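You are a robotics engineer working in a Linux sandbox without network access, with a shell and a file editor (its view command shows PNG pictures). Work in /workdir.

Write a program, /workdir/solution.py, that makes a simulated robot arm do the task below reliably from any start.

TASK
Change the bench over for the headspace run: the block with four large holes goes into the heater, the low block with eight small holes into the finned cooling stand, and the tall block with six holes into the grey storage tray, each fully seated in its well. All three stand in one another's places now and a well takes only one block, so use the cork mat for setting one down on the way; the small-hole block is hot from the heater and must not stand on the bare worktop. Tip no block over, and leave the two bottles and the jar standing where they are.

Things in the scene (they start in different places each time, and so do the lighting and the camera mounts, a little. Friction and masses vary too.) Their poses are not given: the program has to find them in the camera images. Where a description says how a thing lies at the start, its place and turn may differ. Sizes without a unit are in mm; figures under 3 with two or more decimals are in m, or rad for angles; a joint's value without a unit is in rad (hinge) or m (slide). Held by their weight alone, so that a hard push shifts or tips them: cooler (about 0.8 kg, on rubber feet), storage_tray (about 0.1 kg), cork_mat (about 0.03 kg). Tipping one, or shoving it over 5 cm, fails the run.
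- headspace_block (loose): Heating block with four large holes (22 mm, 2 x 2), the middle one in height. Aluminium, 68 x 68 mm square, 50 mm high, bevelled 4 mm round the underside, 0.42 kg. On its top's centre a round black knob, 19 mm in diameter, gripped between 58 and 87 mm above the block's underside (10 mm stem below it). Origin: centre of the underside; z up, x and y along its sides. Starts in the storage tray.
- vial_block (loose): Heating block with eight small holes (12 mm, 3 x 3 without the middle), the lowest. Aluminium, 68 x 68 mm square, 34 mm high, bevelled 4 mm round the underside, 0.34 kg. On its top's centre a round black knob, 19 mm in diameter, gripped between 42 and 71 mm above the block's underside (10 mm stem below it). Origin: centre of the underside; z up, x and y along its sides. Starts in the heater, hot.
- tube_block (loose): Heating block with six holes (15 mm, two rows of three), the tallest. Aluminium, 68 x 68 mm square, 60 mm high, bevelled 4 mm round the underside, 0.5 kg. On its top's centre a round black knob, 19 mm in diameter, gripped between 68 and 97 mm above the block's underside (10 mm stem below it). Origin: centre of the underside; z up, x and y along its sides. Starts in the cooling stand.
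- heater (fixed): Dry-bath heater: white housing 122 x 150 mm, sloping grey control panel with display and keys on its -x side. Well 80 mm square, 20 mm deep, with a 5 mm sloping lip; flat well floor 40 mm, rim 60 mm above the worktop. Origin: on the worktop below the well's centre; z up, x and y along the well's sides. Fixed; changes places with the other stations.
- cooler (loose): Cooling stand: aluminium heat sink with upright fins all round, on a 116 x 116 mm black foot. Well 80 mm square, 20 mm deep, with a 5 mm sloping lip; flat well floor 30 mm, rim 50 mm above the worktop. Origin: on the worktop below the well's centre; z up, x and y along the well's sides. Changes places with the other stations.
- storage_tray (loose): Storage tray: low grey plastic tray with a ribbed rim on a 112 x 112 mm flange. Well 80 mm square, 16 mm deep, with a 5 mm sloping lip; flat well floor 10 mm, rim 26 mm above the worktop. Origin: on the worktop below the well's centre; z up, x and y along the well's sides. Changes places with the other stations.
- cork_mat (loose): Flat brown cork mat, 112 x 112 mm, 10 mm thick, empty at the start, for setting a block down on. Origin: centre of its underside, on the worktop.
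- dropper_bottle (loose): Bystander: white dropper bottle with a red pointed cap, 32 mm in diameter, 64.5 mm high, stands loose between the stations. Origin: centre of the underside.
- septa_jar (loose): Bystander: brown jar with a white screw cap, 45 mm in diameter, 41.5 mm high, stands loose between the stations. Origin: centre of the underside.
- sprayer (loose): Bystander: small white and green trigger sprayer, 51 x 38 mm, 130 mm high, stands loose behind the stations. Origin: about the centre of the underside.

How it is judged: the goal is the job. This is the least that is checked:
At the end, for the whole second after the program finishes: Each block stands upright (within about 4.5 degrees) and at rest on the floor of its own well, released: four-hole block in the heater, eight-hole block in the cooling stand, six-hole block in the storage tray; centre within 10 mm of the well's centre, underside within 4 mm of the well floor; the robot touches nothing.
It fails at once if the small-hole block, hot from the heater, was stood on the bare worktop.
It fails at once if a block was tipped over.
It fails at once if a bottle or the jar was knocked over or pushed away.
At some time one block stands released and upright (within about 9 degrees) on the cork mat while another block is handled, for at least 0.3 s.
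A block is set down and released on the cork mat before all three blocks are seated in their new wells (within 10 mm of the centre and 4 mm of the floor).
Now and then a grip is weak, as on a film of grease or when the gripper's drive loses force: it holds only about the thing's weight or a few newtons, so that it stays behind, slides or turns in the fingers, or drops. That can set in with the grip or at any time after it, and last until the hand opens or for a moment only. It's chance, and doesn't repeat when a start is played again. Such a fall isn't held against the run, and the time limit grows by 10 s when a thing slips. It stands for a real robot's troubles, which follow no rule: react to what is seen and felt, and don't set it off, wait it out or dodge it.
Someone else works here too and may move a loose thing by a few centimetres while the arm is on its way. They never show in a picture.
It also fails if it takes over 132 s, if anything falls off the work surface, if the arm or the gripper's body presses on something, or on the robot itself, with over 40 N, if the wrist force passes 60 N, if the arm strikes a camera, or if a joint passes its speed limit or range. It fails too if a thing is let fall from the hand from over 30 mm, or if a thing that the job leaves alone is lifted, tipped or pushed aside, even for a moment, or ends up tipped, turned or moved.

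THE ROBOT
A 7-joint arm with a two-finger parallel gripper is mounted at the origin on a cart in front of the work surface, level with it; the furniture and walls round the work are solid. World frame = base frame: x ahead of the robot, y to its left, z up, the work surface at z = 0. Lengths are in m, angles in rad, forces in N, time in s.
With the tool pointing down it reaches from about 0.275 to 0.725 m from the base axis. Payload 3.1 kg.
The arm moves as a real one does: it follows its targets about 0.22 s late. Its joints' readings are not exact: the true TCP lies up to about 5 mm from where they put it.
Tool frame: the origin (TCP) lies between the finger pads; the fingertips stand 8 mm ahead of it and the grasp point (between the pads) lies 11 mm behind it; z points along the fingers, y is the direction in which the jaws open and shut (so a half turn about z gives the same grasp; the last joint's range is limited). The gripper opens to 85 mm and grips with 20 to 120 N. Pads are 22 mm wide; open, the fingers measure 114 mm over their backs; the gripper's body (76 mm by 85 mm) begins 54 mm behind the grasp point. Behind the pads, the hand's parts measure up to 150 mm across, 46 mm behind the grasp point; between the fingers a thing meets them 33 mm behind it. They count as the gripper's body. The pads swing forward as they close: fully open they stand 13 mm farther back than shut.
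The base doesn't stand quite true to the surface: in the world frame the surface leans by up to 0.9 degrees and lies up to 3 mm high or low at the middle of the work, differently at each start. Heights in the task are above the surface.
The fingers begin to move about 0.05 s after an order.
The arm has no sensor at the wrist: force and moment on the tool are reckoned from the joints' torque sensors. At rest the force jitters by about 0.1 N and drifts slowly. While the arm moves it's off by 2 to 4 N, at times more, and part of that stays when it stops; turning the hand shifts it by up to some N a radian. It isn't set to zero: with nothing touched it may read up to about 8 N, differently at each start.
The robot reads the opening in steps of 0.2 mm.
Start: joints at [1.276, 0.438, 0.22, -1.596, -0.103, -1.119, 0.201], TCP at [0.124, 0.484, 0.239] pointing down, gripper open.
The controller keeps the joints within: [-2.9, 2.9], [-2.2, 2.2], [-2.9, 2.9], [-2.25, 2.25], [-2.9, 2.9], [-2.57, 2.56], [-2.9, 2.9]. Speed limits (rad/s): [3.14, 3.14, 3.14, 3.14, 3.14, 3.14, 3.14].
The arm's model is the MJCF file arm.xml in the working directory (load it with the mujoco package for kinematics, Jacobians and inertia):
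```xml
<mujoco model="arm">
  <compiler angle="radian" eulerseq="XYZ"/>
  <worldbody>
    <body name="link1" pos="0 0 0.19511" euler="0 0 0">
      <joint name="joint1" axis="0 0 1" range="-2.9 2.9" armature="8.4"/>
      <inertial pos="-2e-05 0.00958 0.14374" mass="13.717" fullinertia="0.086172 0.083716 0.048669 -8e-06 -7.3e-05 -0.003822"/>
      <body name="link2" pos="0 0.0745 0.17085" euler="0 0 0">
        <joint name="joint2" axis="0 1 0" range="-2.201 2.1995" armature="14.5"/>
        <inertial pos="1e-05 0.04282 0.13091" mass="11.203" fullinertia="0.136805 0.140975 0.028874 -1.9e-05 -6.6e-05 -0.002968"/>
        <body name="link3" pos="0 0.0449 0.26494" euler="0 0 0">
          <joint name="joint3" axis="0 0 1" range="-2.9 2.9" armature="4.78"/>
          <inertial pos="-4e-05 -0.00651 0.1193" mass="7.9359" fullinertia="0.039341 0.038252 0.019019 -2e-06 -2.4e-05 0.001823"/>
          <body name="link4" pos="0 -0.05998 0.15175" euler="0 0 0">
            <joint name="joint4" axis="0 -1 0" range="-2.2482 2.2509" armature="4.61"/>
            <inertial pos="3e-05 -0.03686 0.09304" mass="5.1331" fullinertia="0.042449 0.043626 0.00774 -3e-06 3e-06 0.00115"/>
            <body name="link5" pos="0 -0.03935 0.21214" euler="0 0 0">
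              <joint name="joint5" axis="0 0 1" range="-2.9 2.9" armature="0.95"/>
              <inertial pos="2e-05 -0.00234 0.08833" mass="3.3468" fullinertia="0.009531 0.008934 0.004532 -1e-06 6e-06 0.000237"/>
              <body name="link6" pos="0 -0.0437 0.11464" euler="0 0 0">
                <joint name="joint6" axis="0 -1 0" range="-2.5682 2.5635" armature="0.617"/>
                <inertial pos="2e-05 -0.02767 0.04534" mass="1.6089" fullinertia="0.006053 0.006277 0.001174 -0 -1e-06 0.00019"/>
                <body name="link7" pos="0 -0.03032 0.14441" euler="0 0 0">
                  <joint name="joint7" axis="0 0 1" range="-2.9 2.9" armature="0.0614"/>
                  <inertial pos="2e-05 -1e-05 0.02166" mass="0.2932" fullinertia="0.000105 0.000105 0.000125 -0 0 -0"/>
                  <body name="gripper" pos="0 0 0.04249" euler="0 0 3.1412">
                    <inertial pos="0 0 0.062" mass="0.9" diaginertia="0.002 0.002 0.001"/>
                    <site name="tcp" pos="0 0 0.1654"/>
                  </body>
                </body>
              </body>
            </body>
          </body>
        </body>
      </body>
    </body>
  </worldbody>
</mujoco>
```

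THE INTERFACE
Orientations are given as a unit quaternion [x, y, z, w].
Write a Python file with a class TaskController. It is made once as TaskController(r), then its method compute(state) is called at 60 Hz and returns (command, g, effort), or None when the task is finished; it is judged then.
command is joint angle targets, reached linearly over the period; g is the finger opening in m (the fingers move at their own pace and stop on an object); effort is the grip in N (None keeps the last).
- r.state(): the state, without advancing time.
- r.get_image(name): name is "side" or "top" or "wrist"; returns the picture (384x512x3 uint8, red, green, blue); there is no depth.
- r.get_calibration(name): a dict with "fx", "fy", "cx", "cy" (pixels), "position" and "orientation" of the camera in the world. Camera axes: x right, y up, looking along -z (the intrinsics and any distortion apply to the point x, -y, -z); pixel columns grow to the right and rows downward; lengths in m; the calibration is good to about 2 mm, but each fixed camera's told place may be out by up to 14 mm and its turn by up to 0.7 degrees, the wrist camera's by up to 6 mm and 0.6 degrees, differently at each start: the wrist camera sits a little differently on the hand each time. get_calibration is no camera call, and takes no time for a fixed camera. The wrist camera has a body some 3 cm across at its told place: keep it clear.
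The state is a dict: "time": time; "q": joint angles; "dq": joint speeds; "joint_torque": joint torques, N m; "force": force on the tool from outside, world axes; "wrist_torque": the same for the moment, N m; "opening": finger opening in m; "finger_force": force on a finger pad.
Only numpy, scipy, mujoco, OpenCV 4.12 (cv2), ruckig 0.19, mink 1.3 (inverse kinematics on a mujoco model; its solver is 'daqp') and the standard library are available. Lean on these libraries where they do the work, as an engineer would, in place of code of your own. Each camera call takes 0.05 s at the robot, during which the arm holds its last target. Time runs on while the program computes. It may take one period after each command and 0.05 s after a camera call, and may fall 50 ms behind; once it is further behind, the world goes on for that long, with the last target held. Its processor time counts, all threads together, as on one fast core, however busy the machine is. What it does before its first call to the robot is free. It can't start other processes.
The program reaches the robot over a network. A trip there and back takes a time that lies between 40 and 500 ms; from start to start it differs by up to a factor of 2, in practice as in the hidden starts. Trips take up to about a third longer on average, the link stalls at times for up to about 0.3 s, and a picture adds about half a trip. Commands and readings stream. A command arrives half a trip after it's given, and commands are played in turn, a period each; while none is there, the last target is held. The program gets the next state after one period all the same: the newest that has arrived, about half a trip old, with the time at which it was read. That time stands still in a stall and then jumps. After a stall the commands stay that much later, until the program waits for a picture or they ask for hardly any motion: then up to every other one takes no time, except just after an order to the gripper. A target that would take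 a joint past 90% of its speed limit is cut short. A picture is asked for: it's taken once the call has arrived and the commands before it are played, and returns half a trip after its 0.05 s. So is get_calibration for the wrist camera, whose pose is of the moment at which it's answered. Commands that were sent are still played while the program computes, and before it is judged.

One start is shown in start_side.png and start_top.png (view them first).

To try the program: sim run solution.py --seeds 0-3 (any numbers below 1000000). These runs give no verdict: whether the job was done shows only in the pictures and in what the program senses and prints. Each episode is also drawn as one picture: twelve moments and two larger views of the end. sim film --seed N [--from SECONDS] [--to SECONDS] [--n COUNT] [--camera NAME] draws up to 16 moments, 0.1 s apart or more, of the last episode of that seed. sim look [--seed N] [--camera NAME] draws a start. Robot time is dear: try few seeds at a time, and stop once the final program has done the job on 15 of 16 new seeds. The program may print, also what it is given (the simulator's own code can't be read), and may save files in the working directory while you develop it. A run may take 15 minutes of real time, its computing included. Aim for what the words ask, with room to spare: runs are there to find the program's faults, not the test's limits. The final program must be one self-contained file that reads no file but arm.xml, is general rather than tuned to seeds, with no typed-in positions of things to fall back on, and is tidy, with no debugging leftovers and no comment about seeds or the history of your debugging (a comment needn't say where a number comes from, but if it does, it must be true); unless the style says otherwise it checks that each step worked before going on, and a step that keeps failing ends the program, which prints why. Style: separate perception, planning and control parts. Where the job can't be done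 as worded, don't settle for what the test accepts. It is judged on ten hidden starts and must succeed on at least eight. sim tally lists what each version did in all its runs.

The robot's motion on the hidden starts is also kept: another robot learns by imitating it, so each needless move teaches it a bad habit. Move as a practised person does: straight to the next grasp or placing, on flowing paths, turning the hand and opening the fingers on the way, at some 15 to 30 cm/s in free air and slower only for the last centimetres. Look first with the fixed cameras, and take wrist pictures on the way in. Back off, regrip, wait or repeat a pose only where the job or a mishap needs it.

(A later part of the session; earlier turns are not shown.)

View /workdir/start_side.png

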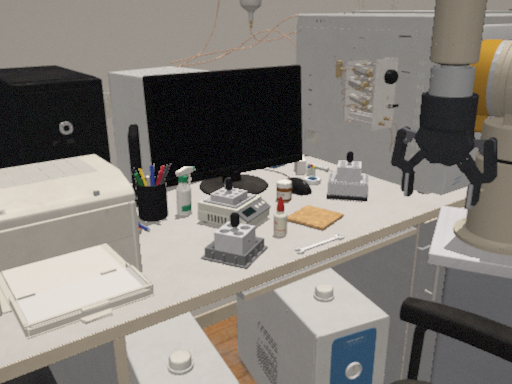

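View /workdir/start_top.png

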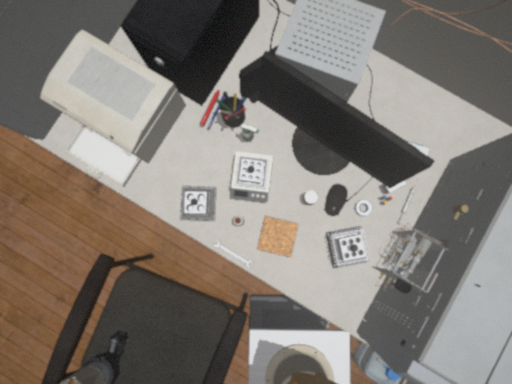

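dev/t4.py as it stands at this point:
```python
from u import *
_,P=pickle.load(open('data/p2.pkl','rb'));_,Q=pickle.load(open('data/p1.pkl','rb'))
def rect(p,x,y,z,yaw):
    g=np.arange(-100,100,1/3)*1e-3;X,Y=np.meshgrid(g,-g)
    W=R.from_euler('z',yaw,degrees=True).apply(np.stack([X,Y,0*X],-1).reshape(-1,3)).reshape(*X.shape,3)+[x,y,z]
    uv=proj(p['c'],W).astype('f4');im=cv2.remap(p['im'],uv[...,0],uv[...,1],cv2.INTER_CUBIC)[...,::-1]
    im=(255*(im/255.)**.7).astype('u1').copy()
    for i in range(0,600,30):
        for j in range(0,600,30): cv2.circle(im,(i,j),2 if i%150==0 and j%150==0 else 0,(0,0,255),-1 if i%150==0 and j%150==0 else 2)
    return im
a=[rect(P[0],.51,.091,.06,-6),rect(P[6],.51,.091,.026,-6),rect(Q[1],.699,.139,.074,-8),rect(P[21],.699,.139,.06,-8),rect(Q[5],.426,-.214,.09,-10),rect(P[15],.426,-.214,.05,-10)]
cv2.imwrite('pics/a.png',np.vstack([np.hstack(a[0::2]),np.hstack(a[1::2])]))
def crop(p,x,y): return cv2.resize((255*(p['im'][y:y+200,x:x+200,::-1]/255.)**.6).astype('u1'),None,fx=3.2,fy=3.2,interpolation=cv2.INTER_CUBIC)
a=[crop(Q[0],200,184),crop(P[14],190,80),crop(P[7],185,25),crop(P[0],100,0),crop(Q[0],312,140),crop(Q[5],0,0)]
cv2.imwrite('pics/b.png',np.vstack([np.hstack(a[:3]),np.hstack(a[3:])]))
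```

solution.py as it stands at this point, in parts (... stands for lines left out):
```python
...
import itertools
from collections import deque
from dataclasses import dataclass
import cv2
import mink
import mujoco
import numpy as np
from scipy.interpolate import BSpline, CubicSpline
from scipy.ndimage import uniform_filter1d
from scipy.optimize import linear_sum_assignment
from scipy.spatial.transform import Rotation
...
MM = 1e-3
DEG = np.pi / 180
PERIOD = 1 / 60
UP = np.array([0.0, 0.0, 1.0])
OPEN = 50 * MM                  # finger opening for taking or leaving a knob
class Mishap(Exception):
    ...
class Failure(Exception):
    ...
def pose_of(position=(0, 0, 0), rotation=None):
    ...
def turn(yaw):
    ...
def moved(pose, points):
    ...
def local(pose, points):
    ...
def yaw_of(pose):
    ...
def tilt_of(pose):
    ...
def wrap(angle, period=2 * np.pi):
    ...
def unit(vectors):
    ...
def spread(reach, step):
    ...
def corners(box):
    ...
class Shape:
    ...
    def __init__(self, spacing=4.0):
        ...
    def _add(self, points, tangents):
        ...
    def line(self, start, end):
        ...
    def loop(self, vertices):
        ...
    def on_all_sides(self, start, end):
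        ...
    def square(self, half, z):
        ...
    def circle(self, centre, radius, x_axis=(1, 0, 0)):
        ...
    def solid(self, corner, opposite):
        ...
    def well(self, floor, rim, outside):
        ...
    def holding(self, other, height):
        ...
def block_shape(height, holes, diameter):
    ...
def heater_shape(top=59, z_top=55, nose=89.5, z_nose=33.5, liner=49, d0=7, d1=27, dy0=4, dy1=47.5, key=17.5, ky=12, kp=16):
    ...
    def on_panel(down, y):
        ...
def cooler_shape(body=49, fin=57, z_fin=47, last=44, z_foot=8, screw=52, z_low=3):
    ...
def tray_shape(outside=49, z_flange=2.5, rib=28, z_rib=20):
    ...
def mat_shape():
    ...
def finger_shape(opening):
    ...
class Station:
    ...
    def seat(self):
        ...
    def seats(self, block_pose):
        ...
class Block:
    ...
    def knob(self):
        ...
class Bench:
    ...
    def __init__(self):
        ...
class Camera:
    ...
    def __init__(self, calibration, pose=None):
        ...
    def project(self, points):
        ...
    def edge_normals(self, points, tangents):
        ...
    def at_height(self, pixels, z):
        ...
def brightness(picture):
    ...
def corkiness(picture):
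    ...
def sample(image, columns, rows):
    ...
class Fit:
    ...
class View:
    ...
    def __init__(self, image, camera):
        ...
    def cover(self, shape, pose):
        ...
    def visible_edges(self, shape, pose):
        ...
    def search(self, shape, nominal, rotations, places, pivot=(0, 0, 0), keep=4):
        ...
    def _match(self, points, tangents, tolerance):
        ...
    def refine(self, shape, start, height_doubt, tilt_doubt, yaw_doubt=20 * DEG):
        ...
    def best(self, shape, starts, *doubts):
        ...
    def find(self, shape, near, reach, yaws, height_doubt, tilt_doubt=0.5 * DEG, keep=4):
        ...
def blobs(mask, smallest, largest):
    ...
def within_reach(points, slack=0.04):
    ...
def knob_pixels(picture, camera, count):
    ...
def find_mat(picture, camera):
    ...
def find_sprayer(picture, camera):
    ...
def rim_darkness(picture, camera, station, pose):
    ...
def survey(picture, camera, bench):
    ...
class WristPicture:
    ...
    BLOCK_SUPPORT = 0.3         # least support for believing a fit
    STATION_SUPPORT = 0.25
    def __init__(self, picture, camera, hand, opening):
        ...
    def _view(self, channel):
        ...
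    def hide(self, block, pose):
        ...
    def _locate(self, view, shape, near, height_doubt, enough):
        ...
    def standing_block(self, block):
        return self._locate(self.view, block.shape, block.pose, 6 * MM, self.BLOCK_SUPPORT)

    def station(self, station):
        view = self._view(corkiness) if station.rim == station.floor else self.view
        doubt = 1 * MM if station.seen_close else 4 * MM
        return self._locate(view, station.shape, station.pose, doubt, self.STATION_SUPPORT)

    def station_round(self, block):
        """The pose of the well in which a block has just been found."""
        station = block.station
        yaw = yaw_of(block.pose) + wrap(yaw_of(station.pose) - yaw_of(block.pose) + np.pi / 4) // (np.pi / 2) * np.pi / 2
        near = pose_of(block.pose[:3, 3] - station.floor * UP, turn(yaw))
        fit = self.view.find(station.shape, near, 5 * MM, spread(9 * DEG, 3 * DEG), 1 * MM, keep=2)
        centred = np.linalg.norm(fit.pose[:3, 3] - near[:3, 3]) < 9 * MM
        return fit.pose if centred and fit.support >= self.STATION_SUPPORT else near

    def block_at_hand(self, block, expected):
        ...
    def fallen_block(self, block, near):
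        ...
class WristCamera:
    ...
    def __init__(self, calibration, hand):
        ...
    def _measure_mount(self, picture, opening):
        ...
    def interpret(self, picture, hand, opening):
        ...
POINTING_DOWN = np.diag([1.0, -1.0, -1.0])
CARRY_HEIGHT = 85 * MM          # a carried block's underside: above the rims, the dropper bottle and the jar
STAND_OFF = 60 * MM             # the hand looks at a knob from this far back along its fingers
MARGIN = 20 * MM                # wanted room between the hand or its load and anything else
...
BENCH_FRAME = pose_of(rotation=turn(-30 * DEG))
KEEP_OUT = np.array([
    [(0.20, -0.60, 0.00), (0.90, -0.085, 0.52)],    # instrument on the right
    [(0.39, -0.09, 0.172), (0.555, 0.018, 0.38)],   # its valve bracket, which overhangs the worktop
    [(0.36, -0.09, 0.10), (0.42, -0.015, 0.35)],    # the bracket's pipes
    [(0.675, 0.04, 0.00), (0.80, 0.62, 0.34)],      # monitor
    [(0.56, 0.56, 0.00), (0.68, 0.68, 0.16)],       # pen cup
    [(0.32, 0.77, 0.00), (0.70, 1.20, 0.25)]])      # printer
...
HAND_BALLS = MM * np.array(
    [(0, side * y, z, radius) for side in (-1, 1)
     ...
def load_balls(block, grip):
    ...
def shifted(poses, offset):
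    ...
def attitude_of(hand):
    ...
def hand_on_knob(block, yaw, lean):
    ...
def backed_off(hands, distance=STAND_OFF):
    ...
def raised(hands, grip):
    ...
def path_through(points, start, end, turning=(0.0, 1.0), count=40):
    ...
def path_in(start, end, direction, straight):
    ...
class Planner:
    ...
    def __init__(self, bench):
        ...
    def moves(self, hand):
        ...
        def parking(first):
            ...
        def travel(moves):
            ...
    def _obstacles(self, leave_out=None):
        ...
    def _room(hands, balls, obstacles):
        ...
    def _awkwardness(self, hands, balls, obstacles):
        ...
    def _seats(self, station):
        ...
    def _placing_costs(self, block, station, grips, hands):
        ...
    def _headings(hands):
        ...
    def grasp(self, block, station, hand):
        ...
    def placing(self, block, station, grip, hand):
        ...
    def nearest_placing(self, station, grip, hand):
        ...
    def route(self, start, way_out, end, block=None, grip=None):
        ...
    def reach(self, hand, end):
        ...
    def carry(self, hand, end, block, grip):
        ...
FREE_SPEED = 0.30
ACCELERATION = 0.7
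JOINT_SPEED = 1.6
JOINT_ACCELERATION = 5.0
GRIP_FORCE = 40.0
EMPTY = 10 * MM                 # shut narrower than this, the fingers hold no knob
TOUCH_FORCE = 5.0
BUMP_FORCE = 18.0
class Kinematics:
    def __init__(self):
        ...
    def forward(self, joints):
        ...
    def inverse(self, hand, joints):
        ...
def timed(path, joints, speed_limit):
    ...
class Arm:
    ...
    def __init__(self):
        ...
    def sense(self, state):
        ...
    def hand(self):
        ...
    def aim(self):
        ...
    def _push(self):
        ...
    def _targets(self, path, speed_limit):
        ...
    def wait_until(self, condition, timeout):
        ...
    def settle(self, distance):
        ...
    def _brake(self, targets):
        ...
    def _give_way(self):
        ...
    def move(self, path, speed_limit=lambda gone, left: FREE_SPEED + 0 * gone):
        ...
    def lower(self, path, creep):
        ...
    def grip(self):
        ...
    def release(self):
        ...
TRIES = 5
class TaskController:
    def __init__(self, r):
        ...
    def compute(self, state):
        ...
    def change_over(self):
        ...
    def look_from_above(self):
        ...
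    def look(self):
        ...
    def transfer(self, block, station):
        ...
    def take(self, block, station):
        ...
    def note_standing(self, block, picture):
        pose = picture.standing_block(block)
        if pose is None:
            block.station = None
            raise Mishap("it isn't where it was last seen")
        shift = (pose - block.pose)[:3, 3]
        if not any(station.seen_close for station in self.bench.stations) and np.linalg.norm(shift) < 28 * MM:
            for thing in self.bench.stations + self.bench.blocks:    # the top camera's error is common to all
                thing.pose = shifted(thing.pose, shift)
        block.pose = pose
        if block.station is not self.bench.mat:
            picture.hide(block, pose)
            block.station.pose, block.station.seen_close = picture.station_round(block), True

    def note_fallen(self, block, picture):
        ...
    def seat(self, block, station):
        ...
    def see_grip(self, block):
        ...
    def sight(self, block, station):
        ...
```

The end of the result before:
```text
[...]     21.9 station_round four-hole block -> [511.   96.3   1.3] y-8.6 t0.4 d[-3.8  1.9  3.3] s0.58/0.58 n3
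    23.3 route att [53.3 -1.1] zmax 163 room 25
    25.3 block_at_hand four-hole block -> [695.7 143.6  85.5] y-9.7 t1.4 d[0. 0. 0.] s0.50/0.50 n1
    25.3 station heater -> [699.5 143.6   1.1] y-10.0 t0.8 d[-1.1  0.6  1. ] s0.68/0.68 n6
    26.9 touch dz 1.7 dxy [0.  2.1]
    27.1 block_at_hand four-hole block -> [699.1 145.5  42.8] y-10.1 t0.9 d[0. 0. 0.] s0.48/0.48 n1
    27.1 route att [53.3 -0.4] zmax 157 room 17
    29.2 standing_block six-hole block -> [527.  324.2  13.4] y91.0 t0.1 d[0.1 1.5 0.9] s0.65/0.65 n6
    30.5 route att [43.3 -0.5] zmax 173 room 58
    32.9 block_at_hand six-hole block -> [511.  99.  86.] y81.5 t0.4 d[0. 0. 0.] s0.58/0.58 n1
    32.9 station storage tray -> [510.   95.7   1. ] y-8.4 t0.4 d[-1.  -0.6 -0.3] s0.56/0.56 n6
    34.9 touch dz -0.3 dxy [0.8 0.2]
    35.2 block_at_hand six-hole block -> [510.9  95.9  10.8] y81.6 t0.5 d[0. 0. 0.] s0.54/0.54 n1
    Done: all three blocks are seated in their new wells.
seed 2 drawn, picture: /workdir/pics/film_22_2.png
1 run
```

View /workdir/pics/film_22_2.png

```bash
cd /workdir; cat > dev/plot.py <<'E'
exec(open('dev/v.py').read())
r=pickle.load(open(f'data/run{sys.argv[1]}.pkl','rb'));L=np.array(r['log']);L=L[np.r_[True,np.diff(L[:,0])>0]]
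if len(sys.argv)>2: L=L[(L[:,0]>float(sys.argv[2]))&(L[:,0]<float(sys.argv[3]))]
t=L[:,0];X=np.array([fk(q)[:3,3] for q in L[:,1:8]]);Xc=np.array([fk(q)[:3,3] for q in L[:,8:15]])
v=np.r_[0,np.linalg.norm(np.diff(X,axis=0),axis=1)/np.diff(t)]
rows=[]
for name,ys,lo,hi in (('speed',[v],0,.4),('z',[X[:,2],Xc[:,2]],.05,.25),('force',L[:,15:18].T,-20,40),('open mm, finger N',[L[:,18]*1e3,L[:,19]],0,60)):
    im=np.full((200,1900,3),255,'u1');fx=lambda x:((x-t[0])/(t[-1]-t[0])*1899)
    for k in range(int(t[0])+1,int(t[-1])+1): cv2.line(im,(int(fx(k)),0),(int(fx(k)),200),(225,)*3);cv2.putText(im,str(k),(int(fx(k)),195),0,.35,0)
    for k in range(4): cv2.line(im,(0,50*k),(1900,50*k),(200*(k>0),)*3)
    for y,c in zip(ys,[(0,0,255),(0,160,0),(255,0,0)]): cv2.polylines(im,[np.c_[fx(t),200*(hi-y)/(hi-lo)].astype('i4')],False,c,1,cv2.LINE_AA)
    cv2.putText(im,f'{name} {lo}..{hi}',(5,15),0,.5,0);rows.append(im)
cv2.imwrite('pics/b.png',np.vstack(rows))
B=Bench();sh={x.name:x for x in B.blocks+B.stations};ims=[];last=None;G=[]
for c in r['calls']:
    if len(sys.argv)>2 and not t[0]<c['t']<t[-1]+.5: continue
    if c['t']!=last: G.append([])
    last=c['t'];G[-1].append(c)
for g in G:
    c=g[0];v=View(brightness(c['im']),Camera(c['cal'],c['cam']))
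    im=draw(c['im'],v,[((sh[c['name']].station if c['n']=='station_round' else sh[c['name']]).shape,c['r']) for c in g if c['r'] is not None])[20:600,320:820].copy()
    ims.append(cv2.putText(im,'%.1f'%c['t'],(5,20),0,.7,(0,0,255),2))
if ims: sheet(ims[:16],4)
E
python dev/plot.py 2
```

View /workdir/pics/b.png

View /workdir/pics/a.png

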